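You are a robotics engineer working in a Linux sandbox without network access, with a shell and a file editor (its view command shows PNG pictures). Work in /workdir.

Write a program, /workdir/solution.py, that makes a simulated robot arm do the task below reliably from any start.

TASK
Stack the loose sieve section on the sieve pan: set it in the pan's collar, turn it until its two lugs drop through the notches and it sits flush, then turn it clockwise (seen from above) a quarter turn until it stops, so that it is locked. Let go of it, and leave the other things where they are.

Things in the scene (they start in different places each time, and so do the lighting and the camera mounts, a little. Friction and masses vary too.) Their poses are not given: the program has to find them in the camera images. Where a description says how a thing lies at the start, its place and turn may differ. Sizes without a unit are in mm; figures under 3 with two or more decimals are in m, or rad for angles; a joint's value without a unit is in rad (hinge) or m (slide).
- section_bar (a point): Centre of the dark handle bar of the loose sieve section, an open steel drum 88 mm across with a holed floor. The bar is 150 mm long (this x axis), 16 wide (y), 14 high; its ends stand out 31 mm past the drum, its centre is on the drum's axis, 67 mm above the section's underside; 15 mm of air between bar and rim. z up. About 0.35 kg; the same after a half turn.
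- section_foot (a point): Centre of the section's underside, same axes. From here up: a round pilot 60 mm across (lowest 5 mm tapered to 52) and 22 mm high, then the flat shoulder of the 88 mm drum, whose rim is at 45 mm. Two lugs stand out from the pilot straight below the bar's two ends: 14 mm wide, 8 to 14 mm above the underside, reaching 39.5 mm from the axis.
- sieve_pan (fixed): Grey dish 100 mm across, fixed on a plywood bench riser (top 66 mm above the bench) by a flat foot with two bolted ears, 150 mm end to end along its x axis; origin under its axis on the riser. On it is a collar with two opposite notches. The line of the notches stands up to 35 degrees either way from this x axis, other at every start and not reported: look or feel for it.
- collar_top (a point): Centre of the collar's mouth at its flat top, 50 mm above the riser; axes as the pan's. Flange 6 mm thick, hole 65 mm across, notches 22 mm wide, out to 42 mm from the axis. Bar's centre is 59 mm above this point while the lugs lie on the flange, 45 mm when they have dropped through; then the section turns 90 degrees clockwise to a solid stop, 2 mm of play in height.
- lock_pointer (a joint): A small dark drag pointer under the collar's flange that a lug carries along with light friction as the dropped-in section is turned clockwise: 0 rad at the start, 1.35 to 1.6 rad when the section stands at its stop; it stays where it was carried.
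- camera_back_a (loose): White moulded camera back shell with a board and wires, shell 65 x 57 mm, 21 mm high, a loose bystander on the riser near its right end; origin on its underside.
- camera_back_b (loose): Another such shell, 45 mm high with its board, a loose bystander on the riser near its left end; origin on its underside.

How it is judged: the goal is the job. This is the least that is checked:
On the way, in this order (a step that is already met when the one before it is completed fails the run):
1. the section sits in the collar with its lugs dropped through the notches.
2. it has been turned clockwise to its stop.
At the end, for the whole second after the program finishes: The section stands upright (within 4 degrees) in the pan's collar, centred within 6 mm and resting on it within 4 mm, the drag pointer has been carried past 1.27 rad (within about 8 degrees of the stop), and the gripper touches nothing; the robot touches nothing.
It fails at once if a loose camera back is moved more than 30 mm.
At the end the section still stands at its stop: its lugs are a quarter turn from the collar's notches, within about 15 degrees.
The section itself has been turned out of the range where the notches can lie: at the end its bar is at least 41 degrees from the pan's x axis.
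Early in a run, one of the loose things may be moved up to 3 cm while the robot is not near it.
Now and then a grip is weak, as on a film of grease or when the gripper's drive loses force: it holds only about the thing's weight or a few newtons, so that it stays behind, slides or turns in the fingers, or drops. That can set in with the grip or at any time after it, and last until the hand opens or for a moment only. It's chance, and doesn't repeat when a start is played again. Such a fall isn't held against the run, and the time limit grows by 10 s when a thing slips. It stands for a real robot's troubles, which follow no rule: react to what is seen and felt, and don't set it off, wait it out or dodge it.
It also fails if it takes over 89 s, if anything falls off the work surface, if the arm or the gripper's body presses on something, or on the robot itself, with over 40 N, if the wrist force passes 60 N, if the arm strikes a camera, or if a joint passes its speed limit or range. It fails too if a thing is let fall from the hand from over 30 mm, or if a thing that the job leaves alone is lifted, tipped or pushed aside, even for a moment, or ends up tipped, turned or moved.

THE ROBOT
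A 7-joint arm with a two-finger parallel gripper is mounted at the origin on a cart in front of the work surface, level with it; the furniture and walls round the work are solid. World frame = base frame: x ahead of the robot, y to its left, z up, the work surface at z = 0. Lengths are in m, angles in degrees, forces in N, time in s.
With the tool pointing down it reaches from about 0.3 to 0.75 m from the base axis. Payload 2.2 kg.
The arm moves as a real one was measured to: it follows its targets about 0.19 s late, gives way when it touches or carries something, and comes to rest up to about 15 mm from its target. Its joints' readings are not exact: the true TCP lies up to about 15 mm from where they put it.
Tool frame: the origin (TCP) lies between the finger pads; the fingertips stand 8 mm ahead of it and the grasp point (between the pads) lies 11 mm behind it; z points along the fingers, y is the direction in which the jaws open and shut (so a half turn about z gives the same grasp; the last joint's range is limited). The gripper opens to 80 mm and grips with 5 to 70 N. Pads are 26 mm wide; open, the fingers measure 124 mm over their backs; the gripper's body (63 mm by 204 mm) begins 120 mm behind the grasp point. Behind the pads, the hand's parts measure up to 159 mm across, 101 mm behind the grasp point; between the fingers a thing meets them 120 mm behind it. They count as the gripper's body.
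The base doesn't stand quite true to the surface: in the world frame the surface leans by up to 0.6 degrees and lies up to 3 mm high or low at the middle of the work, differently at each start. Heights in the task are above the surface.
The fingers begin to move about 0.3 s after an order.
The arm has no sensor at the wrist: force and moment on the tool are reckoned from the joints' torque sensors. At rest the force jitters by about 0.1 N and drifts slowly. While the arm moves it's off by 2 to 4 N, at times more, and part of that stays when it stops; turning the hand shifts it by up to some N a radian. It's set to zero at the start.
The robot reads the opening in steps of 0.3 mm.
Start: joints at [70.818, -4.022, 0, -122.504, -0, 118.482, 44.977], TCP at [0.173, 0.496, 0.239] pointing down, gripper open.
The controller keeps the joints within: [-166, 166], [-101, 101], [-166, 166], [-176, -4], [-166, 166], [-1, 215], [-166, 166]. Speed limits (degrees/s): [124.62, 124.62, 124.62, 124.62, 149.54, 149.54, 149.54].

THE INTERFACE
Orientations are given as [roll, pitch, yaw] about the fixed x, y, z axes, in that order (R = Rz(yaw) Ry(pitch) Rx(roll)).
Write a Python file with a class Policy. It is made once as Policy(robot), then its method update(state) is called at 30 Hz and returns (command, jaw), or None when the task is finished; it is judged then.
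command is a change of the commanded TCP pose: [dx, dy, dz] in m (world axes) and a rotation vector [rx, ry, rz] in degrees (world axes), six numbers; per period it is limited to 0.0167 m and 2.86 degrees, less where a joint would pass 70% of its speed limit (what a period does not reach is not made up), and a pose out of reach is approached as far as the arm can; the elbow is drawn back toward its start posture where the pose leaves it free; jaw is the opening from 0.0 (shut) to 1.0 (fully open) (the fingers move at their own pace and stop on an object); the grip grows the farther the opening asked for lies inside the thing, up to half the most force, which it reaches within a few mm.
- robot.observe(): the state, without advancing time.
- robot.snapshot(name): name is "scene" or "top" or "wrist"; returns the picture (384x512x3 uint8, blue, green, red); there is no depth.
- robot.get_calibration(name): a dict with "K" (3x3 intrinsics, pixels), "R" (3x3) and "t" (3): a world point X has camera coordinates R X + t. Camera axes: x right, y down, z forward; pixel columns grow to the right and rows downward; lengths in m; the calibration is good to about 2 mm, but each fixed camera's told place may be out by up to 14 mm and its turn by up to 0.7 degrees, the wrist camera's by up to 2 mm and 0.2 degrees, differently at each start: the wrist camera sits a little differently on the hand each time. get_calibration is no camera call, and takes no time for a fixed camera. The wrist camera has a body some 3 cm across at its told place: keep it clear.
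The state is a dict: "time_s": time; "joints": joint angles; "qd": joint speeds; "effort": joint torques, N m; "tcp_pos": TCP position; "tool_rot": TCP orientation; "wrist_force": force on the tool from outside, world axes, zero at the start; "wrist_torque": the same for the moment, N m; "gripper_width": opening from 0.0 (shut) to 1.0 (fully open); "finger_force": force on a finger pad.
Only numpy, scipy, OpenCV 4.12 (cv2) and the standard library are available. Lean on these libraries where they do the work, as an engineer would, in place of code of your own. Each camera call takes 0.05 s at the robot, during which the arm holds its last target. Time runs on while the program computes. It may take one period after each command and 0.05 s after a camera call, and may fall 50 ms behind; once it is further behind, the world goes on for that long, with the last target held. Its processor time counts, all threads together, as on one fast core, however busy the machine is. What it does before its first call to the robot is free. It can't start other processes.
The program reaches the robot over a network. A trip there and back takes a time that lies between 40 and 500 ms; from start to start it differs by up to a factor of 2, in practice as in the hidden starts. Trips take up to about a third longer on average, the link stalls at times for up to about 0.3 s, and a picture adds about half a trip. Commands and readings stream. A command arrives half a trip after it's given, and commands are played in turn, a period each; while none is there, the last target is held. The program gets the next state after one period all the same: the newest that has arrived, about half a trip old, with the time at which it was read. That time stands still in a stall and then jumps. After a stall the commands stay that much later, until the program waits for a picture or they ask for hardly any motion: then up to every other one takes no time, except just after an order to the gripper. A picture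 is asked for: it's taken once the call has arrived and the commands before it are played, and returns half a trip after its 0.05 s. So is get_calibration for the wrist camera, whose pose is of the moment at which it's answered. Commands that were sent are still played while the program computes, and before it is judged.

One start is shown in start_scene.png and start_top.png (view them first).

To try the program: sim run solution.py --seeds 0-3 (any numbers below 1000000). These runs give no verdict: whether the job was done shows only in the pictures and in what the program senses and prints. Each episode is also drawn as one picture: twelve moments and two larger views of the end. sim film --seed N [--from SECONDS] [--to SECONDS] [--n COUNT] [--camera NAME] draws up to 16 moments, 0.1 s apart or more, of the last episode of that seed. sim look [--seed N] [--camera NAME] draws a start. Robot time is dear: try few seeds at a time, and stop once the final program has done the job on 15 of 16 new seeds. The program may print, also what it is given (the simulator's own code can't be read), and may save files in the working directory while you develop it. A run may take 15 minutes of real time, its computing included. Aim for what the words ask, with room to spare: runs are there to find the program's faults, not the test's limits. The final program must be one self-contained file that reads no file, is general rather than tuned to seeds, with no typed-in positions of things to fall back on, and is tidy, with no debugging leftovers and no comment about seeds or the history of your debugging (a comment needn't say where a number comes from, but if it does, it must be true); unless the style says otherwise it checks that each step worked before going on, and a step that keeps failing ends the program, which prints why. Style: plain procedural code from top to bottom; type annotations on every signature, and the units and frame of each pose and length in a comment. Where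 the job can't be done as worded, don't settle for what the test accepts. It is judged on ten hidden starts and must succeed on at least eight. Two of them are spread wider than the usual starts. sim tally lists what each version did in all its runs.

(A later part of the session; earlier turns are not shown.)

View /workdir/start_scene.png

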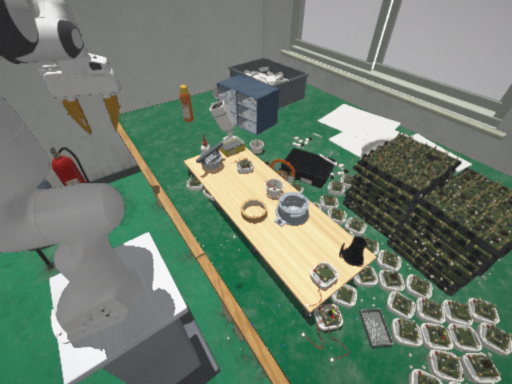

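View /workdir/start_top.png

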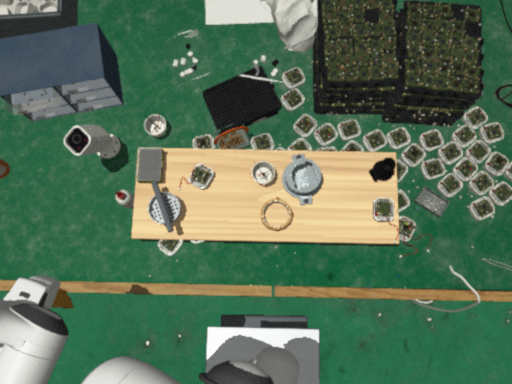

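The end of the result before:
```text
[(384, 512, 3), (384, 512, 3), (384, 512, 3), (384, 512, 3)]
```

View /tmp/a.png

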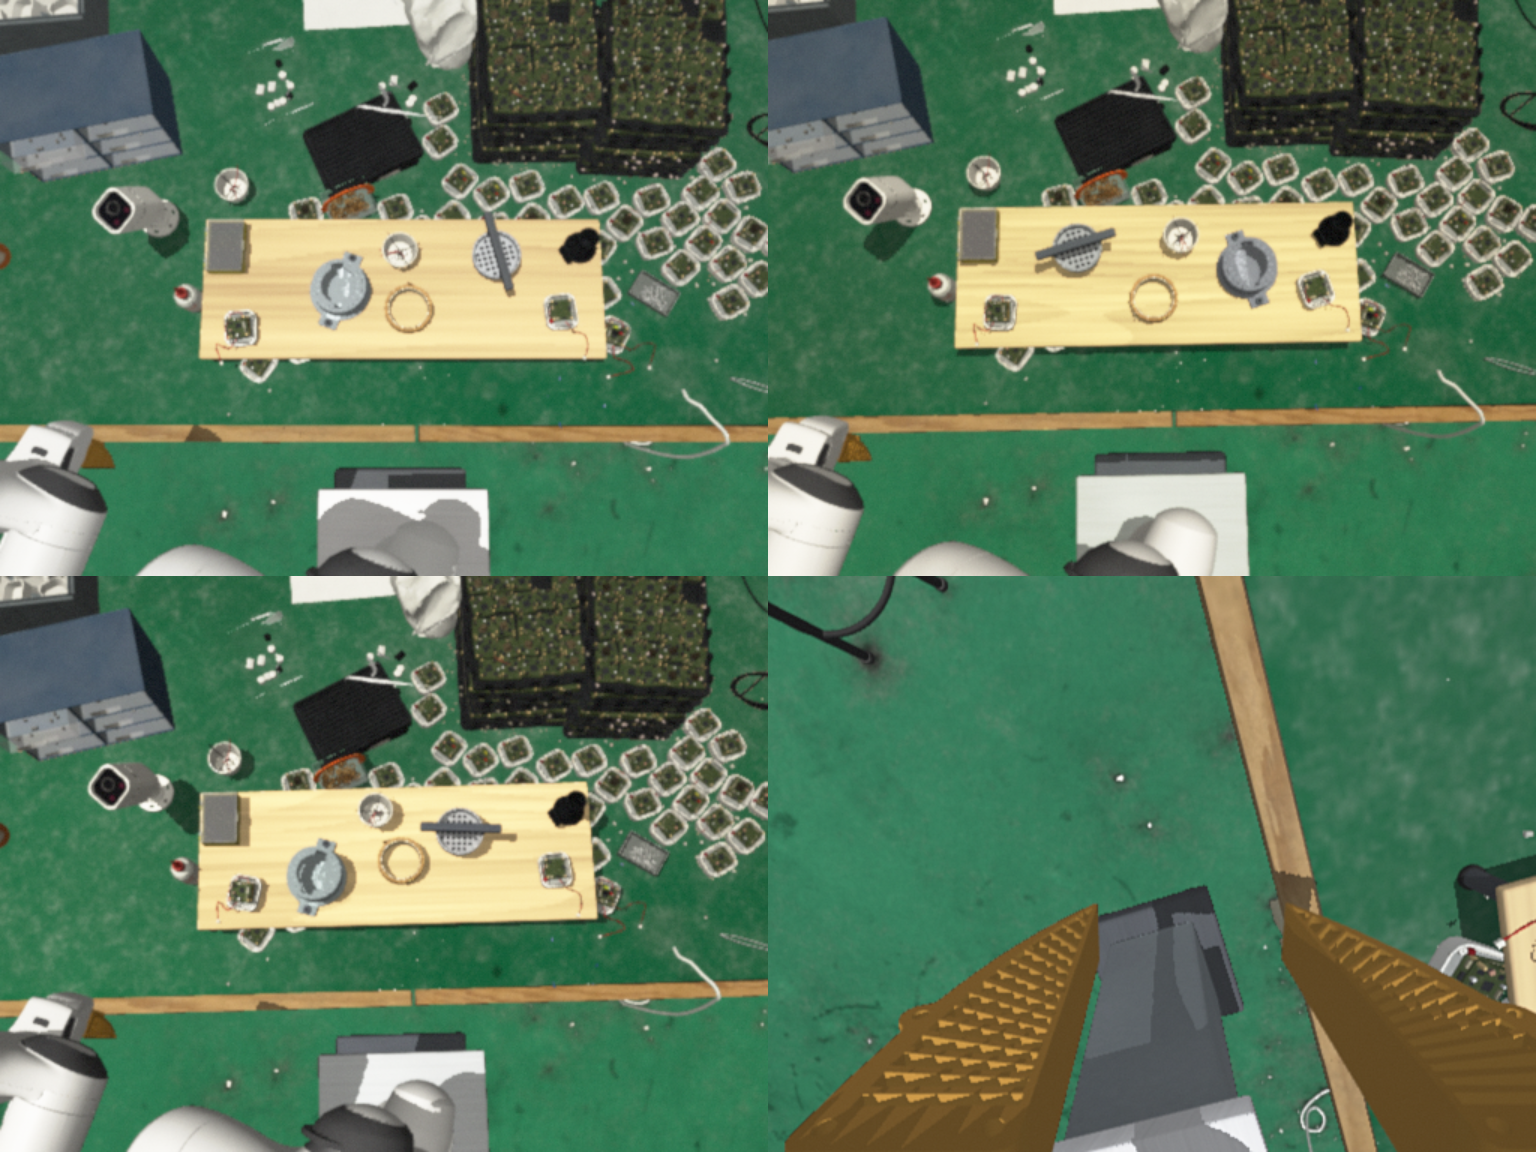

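```bash
cd /workdir; mkdir -p dev data; cat > dev/p0.py <<'E'
import numpy as np, pickle, time, os
class Policy:
    def __init__(s, robot):
        s.r=robot
    def update(s, st):
        d={'st':st}
        for n in ('top','scene','wrist'):
            d[n]=s.r.snapshot(n); d[n+'_c']=s.r.get_calibration(n)
        i=len([f for f in os.listdir('data') if f.startswith('s_')])
        pickle.dump(d,open(f'data/s_{time.time_ns()}.pkl','wb'))
        if i==0:
            np.set_printoptions(precision=4,suppress=True)
            print(st)
            for n in ('top','scene','wrist'): print(n,d[n+'_c'])
        print(s.r.observe()['time_s'], os.getcwd())
        return None
E
time sim run dev/p0.py --seeds 0-1; ls data
```

```text
seed 0: ran (2.45 s)
  peaks (forces smoothed over 0.04 s; joint_speed as a share of its limit): {'wrist_N': 0.04, 'joint_speed': 0.0}
  printed:
    {'time_s': 0.0, 'joints': array([  70.8175,   -3.9637,    0.0001, -122.5191,   -0.    ,  118.4838,
             44.9773]), 'qd': array([-0.0411, -0.0053, -0.0408,  0.0076,  0.0253,  0.0456, -0.0111]), 'effort': array([ -0.0705, -28.0552,  -0.1261,  22.6915,   0.5655,   2.3682,
             0.0181]), 'tcp_pos': array([0.1724, 0.4957, 0.2384]), 'tool_rot': array([180.    ,   0.0716,  70.8175]), 'wrist_force': array([0., 0., 0.]), 'wrist_torque': array([-0.0024, -0.0015, -0.0036]), 'finger_force': 0.0, 'gripper_width': 1.0016273291925464}
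    top {'K': array([[508.4635,   0.    , 263.1946],
           [  0.    , 508.4635, 191.9994],
           [  0.    ,   0.    ,   1.    ]]), 'R': array([[-0.01  , -0.9999, -0.0052],
           [-0.9803,  0.0109, -0.1971],
           [ 0.1971,  0.0031, -0.9804]]), 't': array([0.0185, 0.5329, 1.4122])}
    scene {'K': array([[257.9609,   0.    , 259.3219],
           [  0.    , 257.9609, 189.7968],
           [  0.    ,   0.    ,   1.    ]]), 'R': array([[ 0.7888, -0.6136, -0.0347],
           [-0.43  , -0.5107, -0.7446],
           [ 0.4392,  0.6022, -0.6667]]), 't': array([-0.3886,  0.3047,  0.7292])}
    wrist {'K': array([[304.4937,   0.    , 256.7153],
           [  0.    , 304.4937, 194.0814],
           [  0.    ,   0.    ,   1.    ]]), 'R': array([[ 0.9443, -0.3289, -0.    ],
           [-0.3174, -0.9112,  0.2625],
           [-0.0864, -0.2479, -0.9649]]), 't': array([0.0156, 0.4716, 0.558 ])}
    1.0583 /workdir
seed 1: ran (2.78 s)
  peaks (forces smoothed over 0.04 s; joint_speed as a share of its limit): {'wrist_N': 0.05, 'joint_speed': 0.0}
  printed:
    1.3583 /workdir
2 run
s_1799219066109998803.pkl
s_1799219066401027499.pkl

real	0m24.853s
user	0m0.037s
sys	0m0.004s
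```

```bash
cd /workdir; for s in 3 4 5 6 7 8 9 10 11 12 13 14; do sim look --seed $s --camera top >/dev/null; done; cat > /tmp/c.py <<'E'
import pickle,glob,numpy as np,cv2
from scipy.spatial.transform import Rotation as Ro
np.set_printoptions(precision=4,suppress=True)
for f in sorted(glob.glob('data/s_*')):
    d=pickle.load(open(f,'rb')); st=d['st']; c=d['wrist_c']
    Rt=Ro.from_euler('xyz',st['tool_rot'],degrees=True).as_matrix()
    print(Rt.T@(-c['R'].T@c['t']-st['tcp_pos']), '\n',Rt.T@c['R'].T, c['K'])
    for n in('top','scene'):
        c=d[n+'_c']; print(n,-c['R'].T@c['t'])
    c=d['top_c']
    for uv in [(137,146),(399,146),(133,238),(404,238),(227,192),(331,170)]:
        r=c['R'].T@np.linalg.inv(c['K'])@[*uv,1]; o=-c['R'].T@c['t']; print(uv,o+r*(0.066-o[2])/r[2])
ims=[cv2.resize(cv2.imread(f'pics/look_{i}.png')[120:260,110:420],None,fx=1.7,fy=1.7,interpolation=cv2.INTER_CUBIC) for i in range(5,17)]
cv2.imwrite('/tmp/a.png',np.vstack([np.hstack(ims[i:i+3]) for i in range(0,12,3)]))
E
python3 /tmp/c.py
```

View /tmp/a.png

```text
[ 0.0765 -0.0154 -0.1763] 
 [[-0.0004 -0.9653 -0.2613]
 [ 1.     -0.0004 -0.0001]
 [ 0.     -0.2613  0.9653]] [[304.4937   0.     256.7153]
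 [  0.     304.4937 194.0814]
 [  0.       0.       1.    ]]
top [0.2442 0.0084 1.4896]
scene [ 0.1173 -0.5219  0.6995]
(137, 146) [0.6712 0.379  0.066 ]
(399, 146) [ 0.6623 -0.3829  0.066 ]
(133, 238) [0.4027 0.3798 0.066 ]
(404, 238) [ 0.3947 -0.3801  0.066 ]
(227, 192) [0.5316 0.1163 0.066 ]
(331, 170) [ 0.5929 -0.183   0.066 ]
[ 0.0765 -0.0154 -0.1763] 
 [[-0.0004 -0.9653 -0.2613]
 [ 1.     -0.0004 -0.0001]
 [ 0.     -0.2613  0.9653]] [[304.4937   0.     256.7153]
 [  0.     304.4937 194.0814]
 [  0.       0.       1.    ]]
top [0.2461 0.0098 1.478 ]
scene [ 0.1426 -0.4969  0.6978]
(137, 146) [0.6253 0.3661 0.066 ]
(399, 146) [ 0.6109 -0.3831  0.066 ]
(133, 238) [0.3624 0.3712 0.066 ]
(404, 238) [ 0.3482 -0.3803  0.066 ]
(227, 192) [0.4869 0.1095 0.066 ]
(331, 170) [ 0.5446 -0.1859  0.066 ]
```

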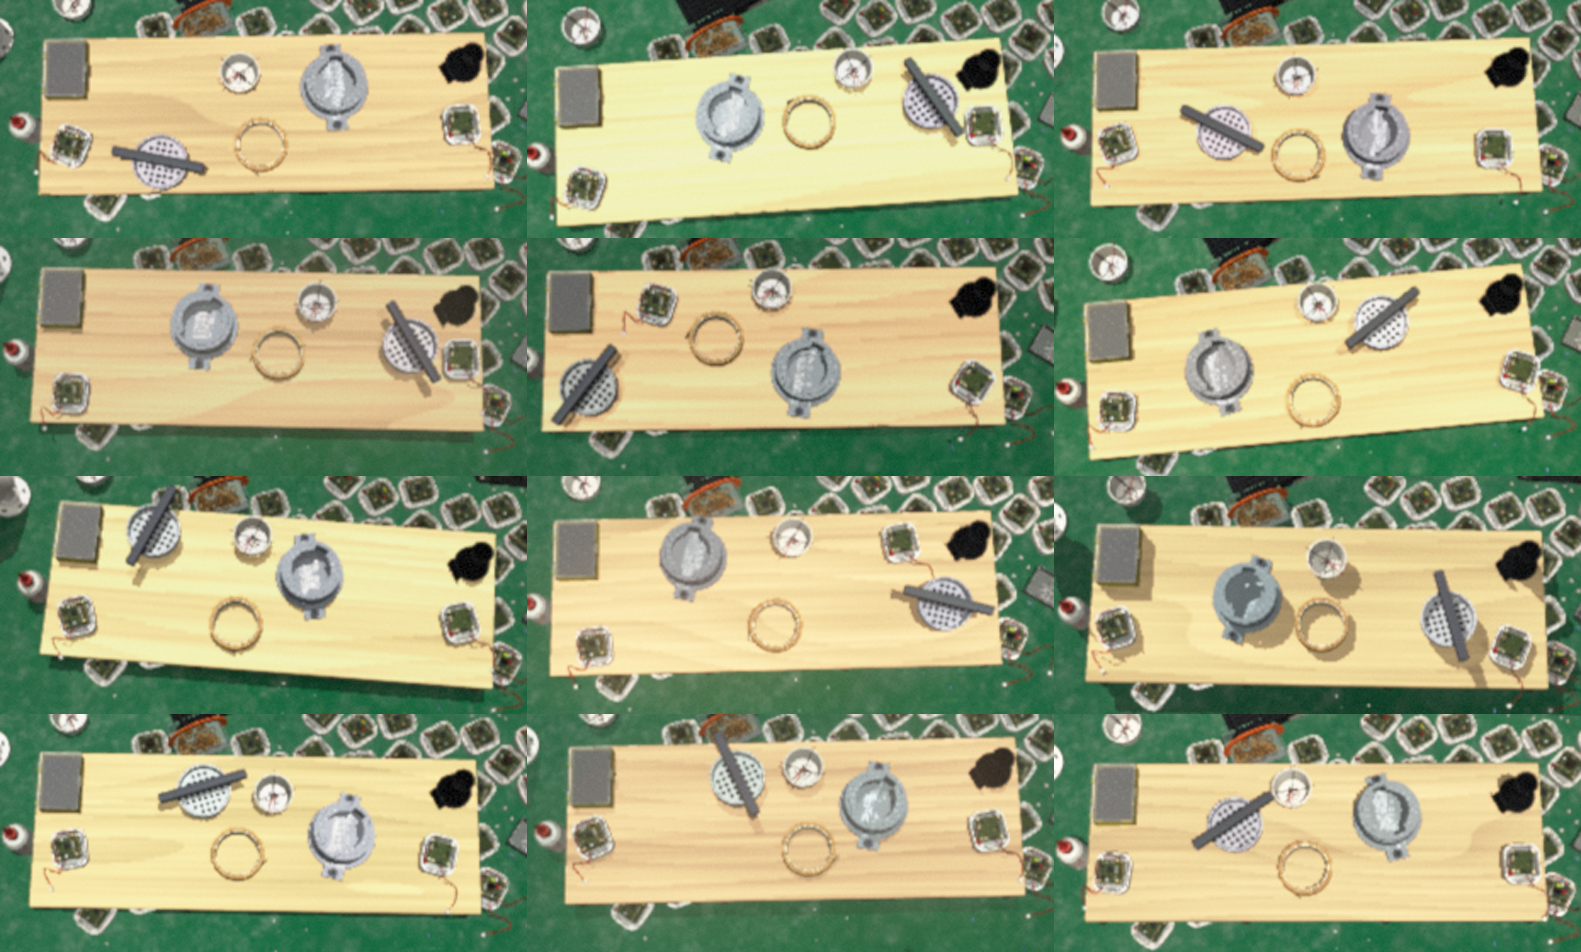

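```bash
cd /workdir; cat > dev/coarse.py <<'E'
import numpy as np, cv2
RISER=0.066
def project(cal,P):
    q=(P@cal['R'].T+cal['t'])@cal['K'].T
    return q[...,:2]/q[...,2:]
CELL=0.0025
X0,Y0,NX,NY=0.28,-0.50,200,400
def plan_view(img,cal,z):
    plane=np.array([[0,CELL,X0],[CELL,0,Y0],[0,0,z]])
    H=cal['K']@(cal['R']@plane+np.outer(cal['t'],[0,0,1]))
    return cv2.warpPerspective(img,H,(NY,NX),flags=cv2.INTER_LINEAR|cv2.WARP_INVERSE_MAP).astype(np.float32)
def maps(v):
    b,g,r=cv2.split(v)
    hi=np.maximum(np.maximum(b,g),r)+10; lo=np.minimum(np.minimum(b,g),r)+10
    grey=np.clip((0.30-(np.maximum(r,g)-b)/hi)/0.12,0,1)*np.clip((0.45-(hi-lo)/hi)/0.1,0,1)*np.clip((hi-35)/20,0,1)
    wood=np.clip(((np.minimum(r,g)-b)/hi-0.08)/0.08,0,1)*(r>0.9*g)
    return np.log(hi).astype(np.float32),grey.astype(np.float32),wood.astype(np.float32)
KX,KY=np.mgrid[-34:35,-34:35]*CELL
KR=np.hypot(KX,KY)
def mean_in(m,mask):
    return cv2.filter2D(m,-1,(mask/mask.sum()).astype(np.float32),borderType=cv2.BORDER_CONSTANT)
def find_section(img,cal):
    L,grey,wood=maps(plan_view(img,cal,RISER+0.070))
    base=mean_in(grey,KR<0.036)+0.5*np.minimum(mean_in(wood,(KR>0.055)&(KR<0.075)),0.5)
    best=(-9,)
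    for a in np.radians(np.arange(0,180,6)):
        u=KX*np.cos(a)+KY*np.sin(a); v=-KX*np.sin(a)+KY*np.cos(a)
        bar=(abs(u)<0.072)&(abs(v)<0.006)
        lb=mean_in(L,bar)
        s1=mean_in(L,(abs(u)<0.072)&(abs(v-0.019)<0.006)); s2=mean_in(L,(abs(u)<0.072)&(abs(v+0.019)<0.006))
        ends=np.minimum(mean_in(grey,bar&(u>0.05)),mean_in(grey,bar&(u<-0.05)))
        s=base+0.5*ends+2*np.minimum(np.minimum(s1,s2)-lb,0.7)
        i,j=np.unravel_index(s.argmax(),s.shape)
        if s[i,j]>best[0]: best=(s[i,j],X0+i*CELL,Y0+j*CELL,a,s)
    return best
def find_pan(img,cal,sec):
    L,grey,wood=maps(plan_view(img,cal,RISER+0.03))
    s=mean_in(grey,KR<0.048)+0.7*mean_in(wood,(KR>0.056)&(KR<0.070))
    X,Y=np.mgrid[:NX,:NY]*CELL
    s[np.hypot(X+X0-sec[0],Y+Y0-sec[1])<0.07]=0
    i,j=np.unravel_index(s.argmax(),s.shape)
    s2=s.copy(); s2[np.hypot(X-i*CELL,Y-j*CELL)<0.06]=0
    return s[i,j],X0+i*CELL,Y0+j*CELL,s2.max()
if __name__=='__main__':
    import pickle,glob,time
    cal=pickle.load(open(sorted(glob.glob('data/s_*'))[0],'rb'))['top_c']
    out=[]
    for f in ['start_top.png']+[f'pics/look_{i}.png' for i in [1,2,3]+list(range(5,17))]:
        im=cv2.imread(f); t=time.time()
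        s=find_section(im,cal); p=find_pan(im,cal,s[1:3])
        X,Y=np.mgrid[:NX,:NY]*CELL; m=s[4].copy(); m[np.hypot(X+X0-s[1],Y+Y0-s[2])<0.05]=0
        print(f,np.round(s[:4],3),m.max().round(2),np.round(p,3),round(time.time()-t,2))
        d=np.array([np.cos(s[3]),np.sin(s[3]),0])*0.075; c=np.array([s[1],s[2],RISER+.07])
        a,b=project(cal,np.array([c-d,c+d])).round().astype(int); cv2.line(im,a,b,(0,0,255))
        cv2.circle(im,project(cal,np.array([p[1],p[2],RISER+.03])).round().astype(int),18,(255,0,255))
        out.append(cv2.resize(im[120:260,110:420],None,fx=1.3,fy=1.3))
    cv2.imwrite('/tmp/a.png',np.vstack([np.hstack(out[i:i+4]) for i in range(0,16,4)]))
E
python3 dev/coarse.py
```

View /tmp/a.png

```text
start_top.png [2.536 0.503 0.285 0.419] 1.89 [ 1.54   0.562 -0.095  1.204] 4.19
pics/look_1.png [ 2.85   0.582 -0.178  0.209] 1.73 [1.521 0.522 0.115 1.235] 3.91
pics/look_2.png [2.487 0.598 0.167 1.885] 1.6 [ 1.529  0.562 -0.145  1.239] 3.7
pics/look_3.png [ 2.654  0.58  -0.107  1.466] 1.75 [1.56  0.505 0.16  1.226] 3.78
pics/look_5.png [3.05  0.458 0.175 1.361] 1.82 [ 1.524  0.585 -0.107  1.234] 3.71
pics/look_6.png [ 2.854  0.562 -0.212  0.524] 2.15 [1.515 0.538 0.11  1.419] 3.79
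pics/look_7.png [2.997 0.51  0.167 1.047] 1.77 [ 1.572  0.503 -0.087  1.211] 4.03
pics/look_8.png [ 2.481  0.545 -0.23   0.524] 1.68 [1.519 0.585 0.108 1.234] 3.68
pics/look_9.png [2.988 0.48  0.332 2.513] 1.63 [ 1.534  0.505 -0.015  1.265] 3.94
pics/look_10.png [ 2.937  0.588 -0.1    2.304] 1.85 [1.565 0.51  0.172 1.203] 4.12
pics/look_11.png [2.803 0.638 0.185 2.618] 1.82 [ 1.56   0.565 -0.068  1.279] 3.71
pics/look_12.png [ 2.653  0.508 -0.248  1.361] 1.69 [1.536 0.598 0.17  1.213] 3.77
pics/look_13.png [ 2.737  0.49  -0.202  0.209] 1.61 [1.522 0.528 0.125 1.241] 3.9
pics/look_14.png [3.044 0.6   0.103 1.885] 1.78 [ 1.555  0.525 -0.12   1.211] 3.85
pics/look_15.png [2.741 0.62  0.095 0.419] 1.69 [ 1.502  0.578 -0.13   1.246] 3.8
pics/look_16.png [3.081 0.545 0.145 2.199] 2.21 [ 1.513  0.562 -0.107  1.247] 4.15
```

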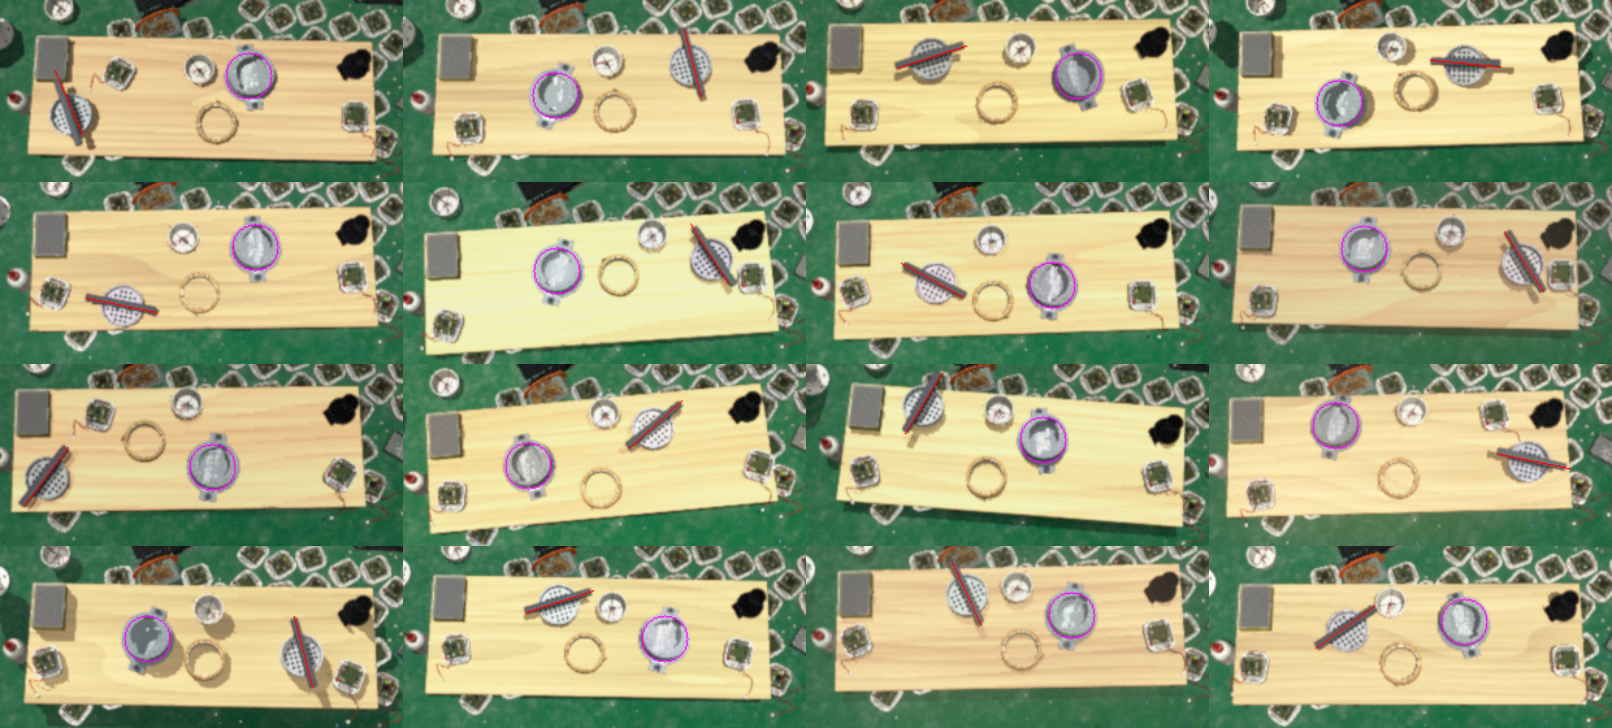

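```bash
cd /workdir; python3 - <<'E'
s=open('dev/coarse.py').read()
s=s.replace("return cv2.filter2D(m,-1,(mask/mask.sum()).astype(np.float32),borderType=cv2.BORDER_CONSTANT)","return cv2.matchTemplate(np.pad(m,34),(mask/mask.sum()).astype(np.float32),cv2.TM_CCORR)")
open('dev/coarse.py','w').write(s)
E
python3 dev/coarse.py | tail -2
sed '/^if __name__/,$d' dev/coarse.py > dev/p1.py; cat >> dev/p1.py <<'E'
import pickle,time
from scipy.spatial.transform import Rotation as Ro
np.set_printoptions(precision=4,suppress=True)
def down(y): return Ro.from_euler('xyz',[180,0,y],degrees=True)
class Policy:
    def __init__(s,r):
        s.r=r; s.g=None; s.log=[]; s.pics=[]; s.jaw=1.0
    def update(s,st):
        s.st=st
        if s.g is None:
            s.p=st['tcp_pos'].copy(); s.yaw=st['tool_rot'][2]; s.g=s.main()
        s.log.append((st,s.p.copy(),s.yaw,s.jaw))
        c=next(s.g,None)
        if c is None: pickle.dump((s.log,s.pics),open(f'data/p1_{time.time_ns()}.pkl','wb'))
        return c
    def move(s,p,yaw,v=0.25,w=60):
        p=np.array(p); p0=s.p.copy(); y0=s.yaw
        n=int(max(np.linalg.norm(p-p0)/v,abs(yaw-y0)/w,0.3)*1.57*30)
        for i in range(1,n+1):
            f=0.5-0.5*np.cos(np.pi*i/n); q=p0+(p-p0)*f; y=y0+(yaw-y0)*f
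            c=[*(q-s.p),0,0,y-s.yaw]; s.p=q; s.yaw=y
            yield c,s.jaw
    def wait(s,t):
        for i in range(int(t*30)): yield [0]*6,s.jaw
    def pic(s,name):
        im=s.r.snapshot('wrist'); c=s.r.get_calibration('wrist'); st=s.r.observe()
        s.pics.append((name,im,c,st)); print(name,round(st['time_s'],2),st['tcp_pos']-s.p,st['tool_rot'],s.yaw,st['wrist_force'],st['gripper_width'],st['finger_force'])
    def main(s):
        im=s.r.snapshot('top'); cal=s.r.get_calibration('top'); s.pics.append(('top',im,cal,s.st))
        sec=find_section(im,cal)[1:4]; pan=find_pan(im,cal,sec)[1:3]; print(sec,pan)
        yield from s.move([0.35,0.35,0.30],40)
        for dx,z,y in ((0,0.25,0),(0,0.19,0),(-0.04,0.16,0),(0,0.19,60)):
            yield from s.move([pan[0]+dx,pan[1],z],y); yield from s.wait(1); s.pic('pan')
        y=(np.degrees(sec[2])+60)%180-60
        yield from s.move([*pan,0.25],y)
        for z in (0.25,0.19):
            yield from s.move([*sec[:2],z],y); yield from s.wait(1); s.pic('sec')
        s.jaw=0.5;yield from s.wait(1); s.pic('sec')
        s.jaw=0.2;yield from s.wait(1); s.pic('sec')
E
time sim run dev/p1.py --seeds 0-1
```

```text
pics/look_15.png [2.741 0.62  0.095 0.419] 1.69 [ 1.502  0.578 -0.13   1.246] 0.34
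pics/look_16.png [3.081 0.545 0.145 2.199] 2.21 [ 1.513  0.562 -0.107  1.247] 0.37
seed 0: ran (23.23 s, 0.18 s of it while the program computed)
  peaks (forces smoothed over 0.04 s; joint_speed as a share of its limit): {'wrist_N': 1.36, 'joint_speed': 0.4}
  printed:
    (np.float64(0.5825), np.float64(-0.1775), np.float64(0.20943951023931956)) (np.float64(0.5225), np.float64(0.11499999999999999))
    pan 5.22 [-0.0059 -0.0054 -0.0023] [179.1707   0.3742   0.9321] 0.0 [ 4.7053 -7.1118 -1.2663] 1.0016273291925464 0.0
    pan 7.2 [-0.0009 -0.0044 -0.004 ] [178.8824   0.7474   0.4859] 0.0 [ 5.924  -5.3964 -0.4997] 1.0016273291925464 0.0
    pan 9.18 [ 0.0023 -0.0028 -0.0037] [179.214    0.975    0.9209] 0.0 [ 5.3799 -7.0239 -0.3174] 1.0016273291925464 0.0
    pan 12.24 [-0.0008 -0.0024 -0.0028] [178.9192   0.0067  59.3574] 60.0 [-0.7962 -0.2242 -2.0307] 1.0016273291925464 0.0
    sec 16.85 [-0.0014 -0.001  -0.0035] [179.171   -0.3165  11.5089] 12.0 [ 5.0352 -3.9139 -1.1015] 1.0016273291925464 0.0
    sec 18.82 [-0.0013 -0.0006 -0.0049] [-179.9787    0.9804   11.5679] 12.0 [ 5.6885 -5.6389 -0.0218] 1.0016273291925464 0.0
    sec 20.33 [-0.001   0.0004 -0.0051] [-179.711     0.8388   11.5957] 12.0 [ 5.9637 -4.3074  0.4585] 0.4990186335403726 0.0
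    sec 21.84 [-0.0008  0.0011 -0.0052] [-179.5297    0.7425   11.6139] 12.0 [ 6.0002 -3.8255 -0.1896] 0.20104347826086952 0.0
seed 1: ran (25.97 s, 0.09 s of it while the program computed)
  peaks (forces smoothed over 0.04 s; joint_speed as a share of its limit): {'wrist_N': 1.39, 'joint_speed': 0.39}
  printed:
    (np.float64(0.555), np.float64(0.16000000000000003), np.float64(1.8849555921538759)) (np.float64(0.5175000000000001), np.float64(-0.14750000000000002))
    pan 6.81 [-0.0068 -0.001  -0.0023] [179.1882   0.6069  -0.5918] 0.0 [-7.3033  1.7129  0.4883] 1.0016273291925464 0.0
    pan 8.93 [-0.0024 -0.0026 -0.004 ] [179.1694   1.1797  -0.5718] 0.0 [-6.3494  0.3984  1.6649] 1.0016273291925464 0.0
    pan 11.06 [ 0.0014 -0.0017 -0.0037] [179.7218   1.1999  -0.6696] 0.0 [-3.8224  0.6772  0.0285] 1.0016273291925464 0.0
    pan 14.28 [-0.0017 -0.0016 -0.0028] [179.0218   0.5815  59.3883] 60.0 [-1.0419  0.7696  0.4284] 1.0016273291925464 0.0
    sec 19.11 [-0.0007 -0.001  -0.0034] [179.2503  -0.2005 108.6405] 108.0 [2.4956 1.3437 0.2889] 1.0016273291925464 0.0
    sec 21.23 [-0.001  -0.0005 -0.0044] [-179.1641   -0.4764  108.6104] 108.0 [2.5258 2.172  0.1435] 1.0016273291925464 0.0
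    sec 22.89 [-0.0008 -0.0012 -0.0045] [-179.1527   -0.2831  108.5939] 108.0 [2.3842 3.8538 0.8842] 0.4990186335403726 0.0
    sec 24.55 [-0.0007 -0.0016 -0.0046] [-179.1454   -0.15    108.5827] 108.0 [2.4022 4.4154 0.4279] 0.20104347826086952 0.0
seed 0 drawn, picture: /workdir/pics/film_4_0.png
seed 1 drawn, picture: /workdir/pics/film_4_1.png
2 run

real	1m37.596s
user	0m0.058s
sys	0m0.012s
```

```bash
cd /workdir; cat > /tmp/v.py <<'E'
import pickle,glob,numpy as np,cv2
fs=sorted(glob.glob('data/p1_*'))
for k,f in enumerate(fs):
    log,pics=pickle.load(open(f,'rb'))
    ims=[p[1] for p in pics[1:]]+[pics[0][1]]
    cv2.imwrite(f'/tmp/w{k}.png',np.vstack([np.hstack(ims[i:i+3]) for i in range(0,9,3)]))
E
python3 /tmp/v.py
```

View /tmp/w0.png

View /tmp/w1.png

View /workdir/pics/film_4_0.png

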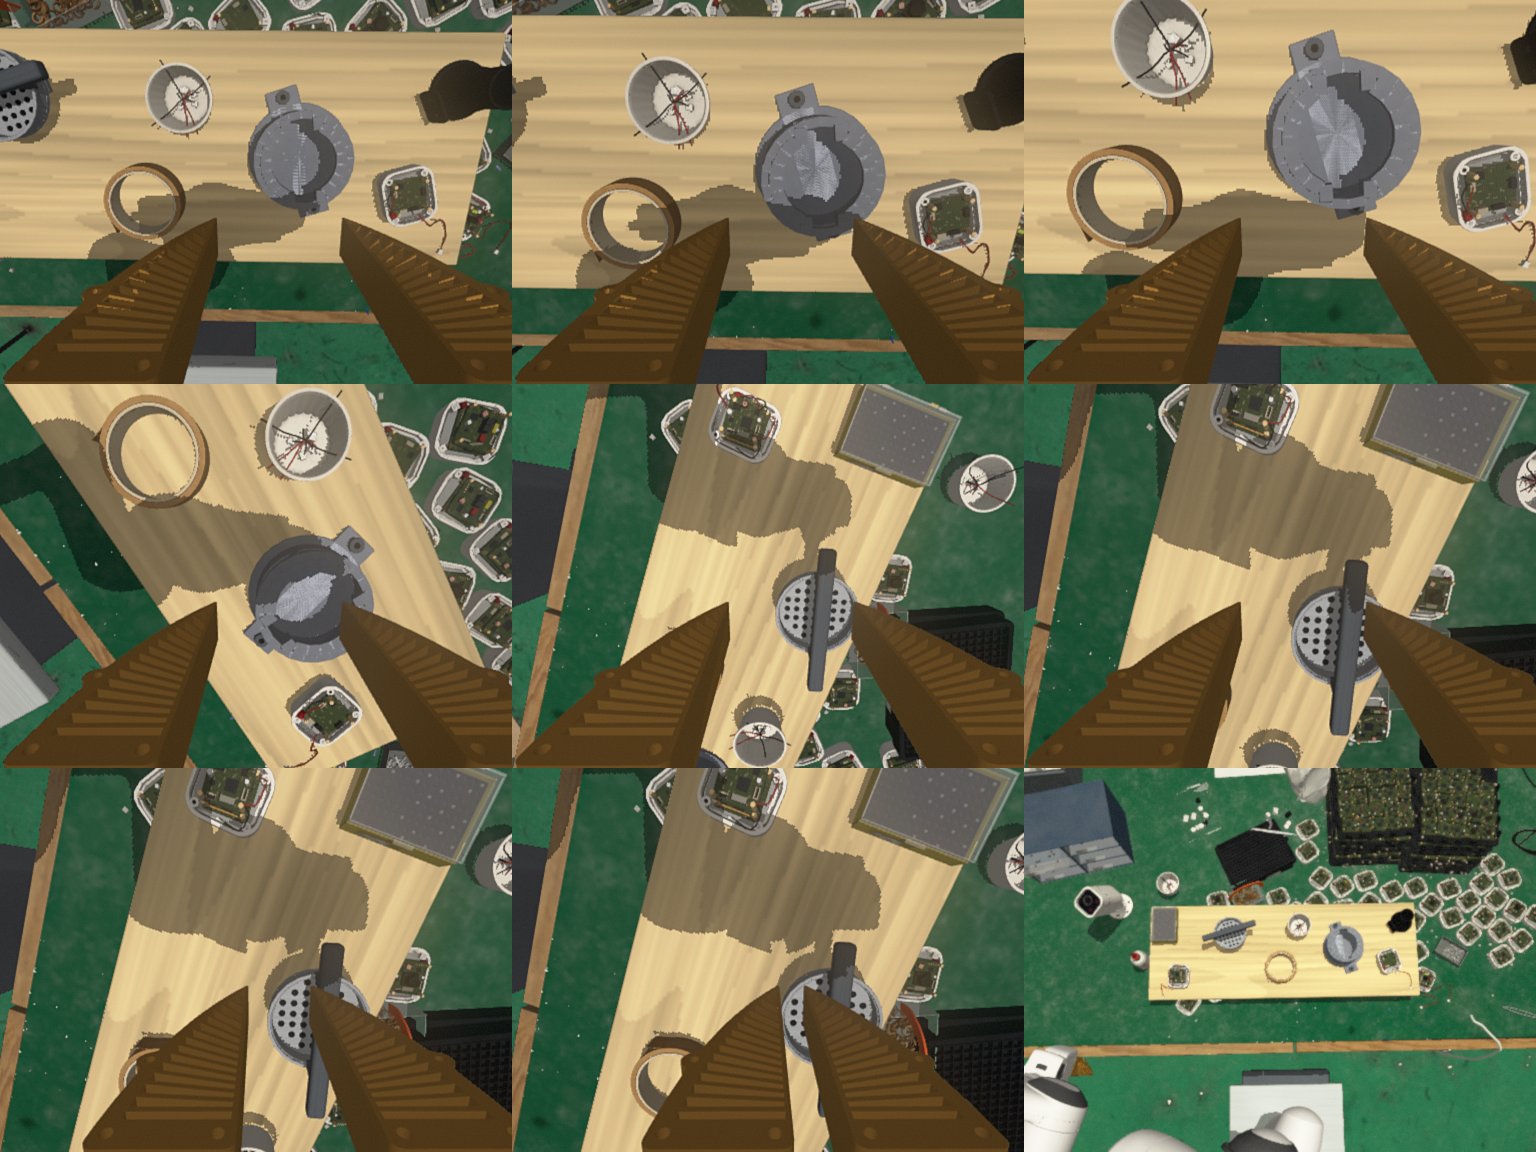

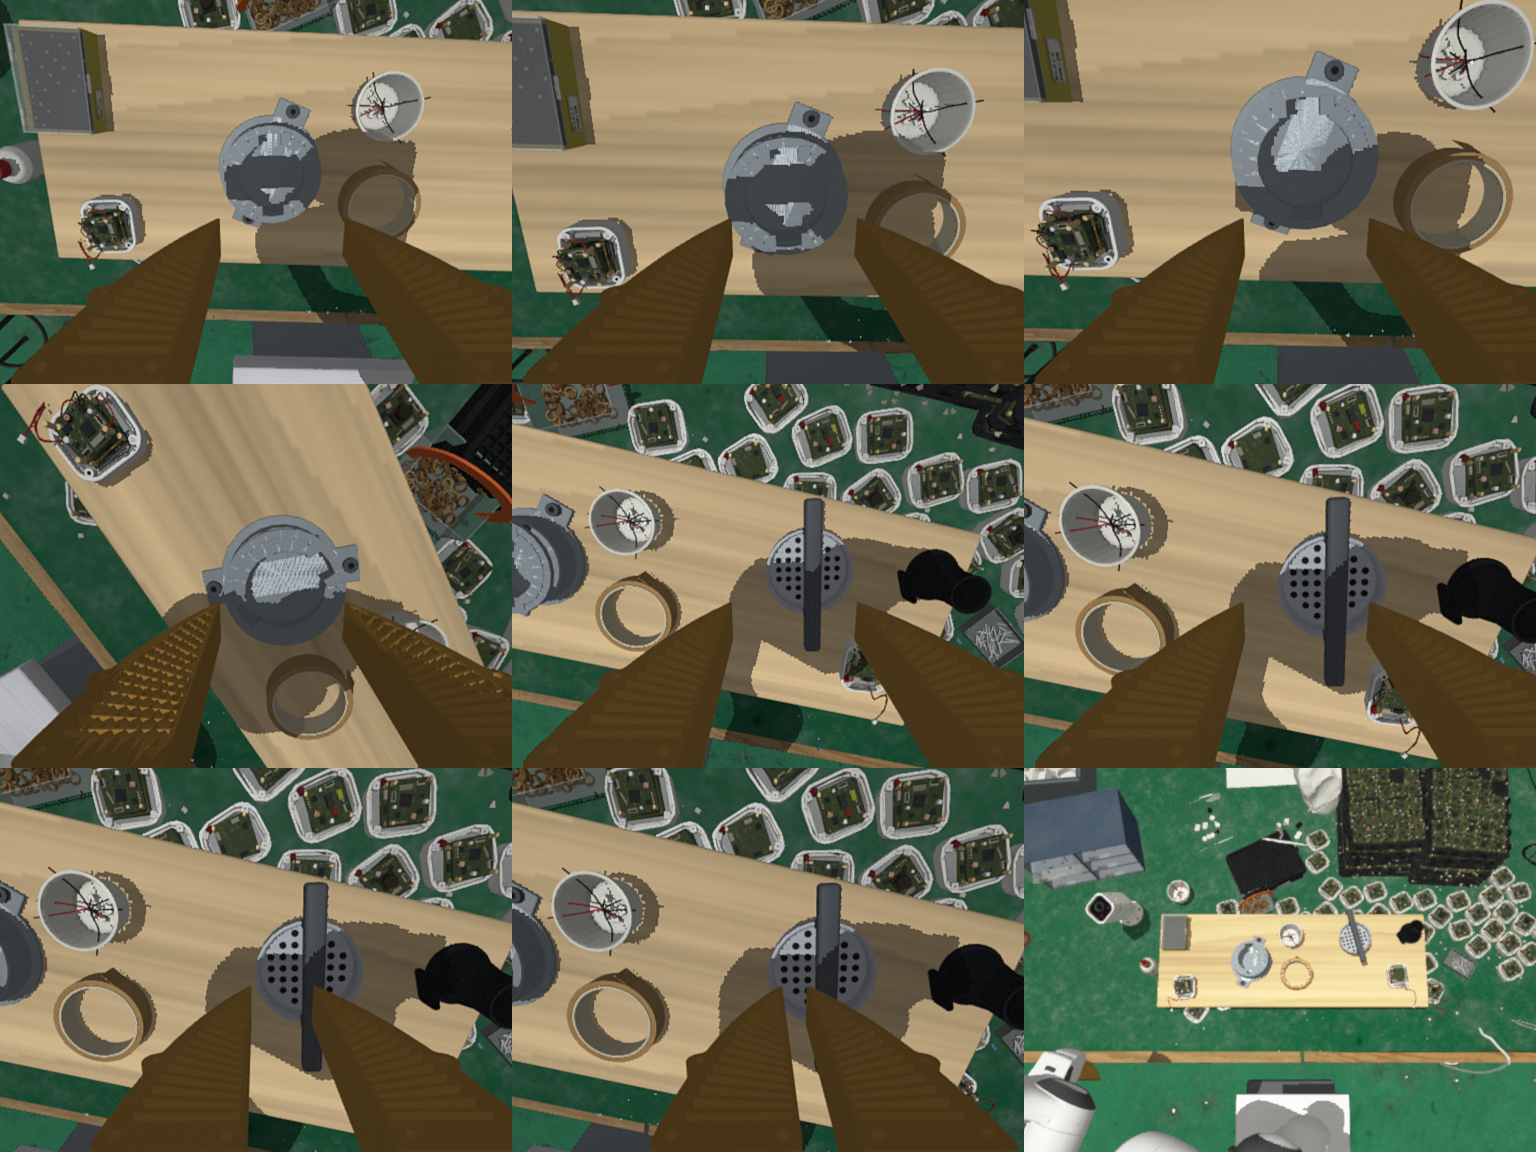

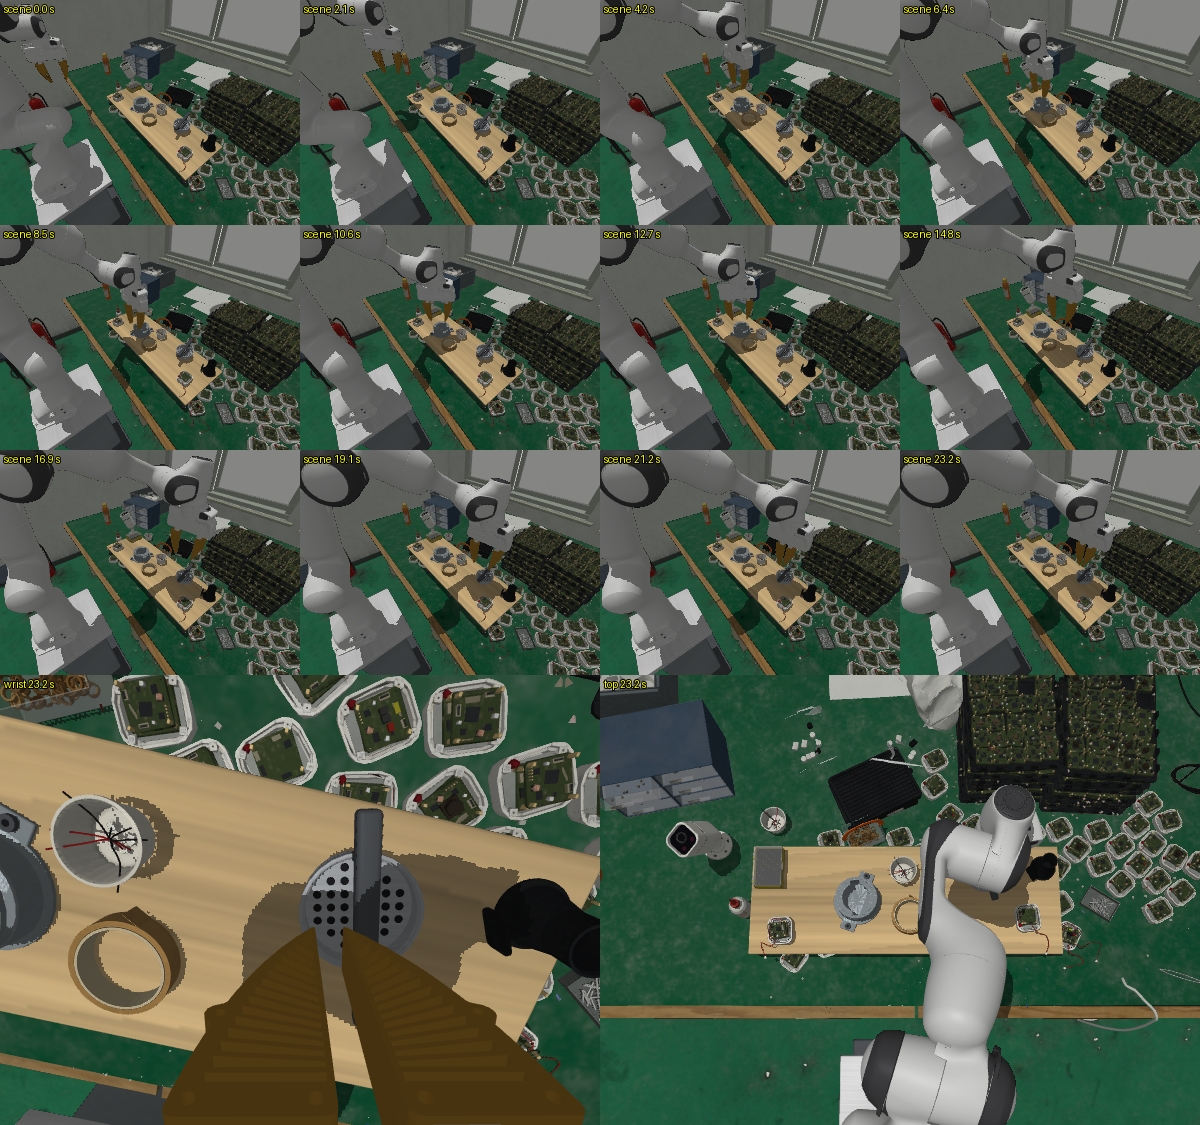

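```bash
cd /workdir; cat > /tmp/v.py <<'E'
import pickle,glob,numpy as np,cv2
fs=sorted(glob.glob('data/p1_*'))
out=[]
for k,f in enumerate(fs):
    log,pics=pickle.load(open(f,'rb'))
    for i,c in ((3,[(320,125),(282,145)][k]),(4,[(310,210),(282,195)][k])):
        im=pics[i][1][c[1]-100:c[1]+100,c[0]-100:c[0]+100]
        out.append(cv2.resize(np.clip(im*1.5,0,255).astype(np.uint8),None,fx=4,fy=4,interpolation=cv2.INTER_CUBIC))
cv2.imwrite('/tmp/a.png',np.vstack([np.hstack(out[:2]),np.hstack(out[2:])]))
E
python3 /tmp/v.py
```

View /tmp/a.png

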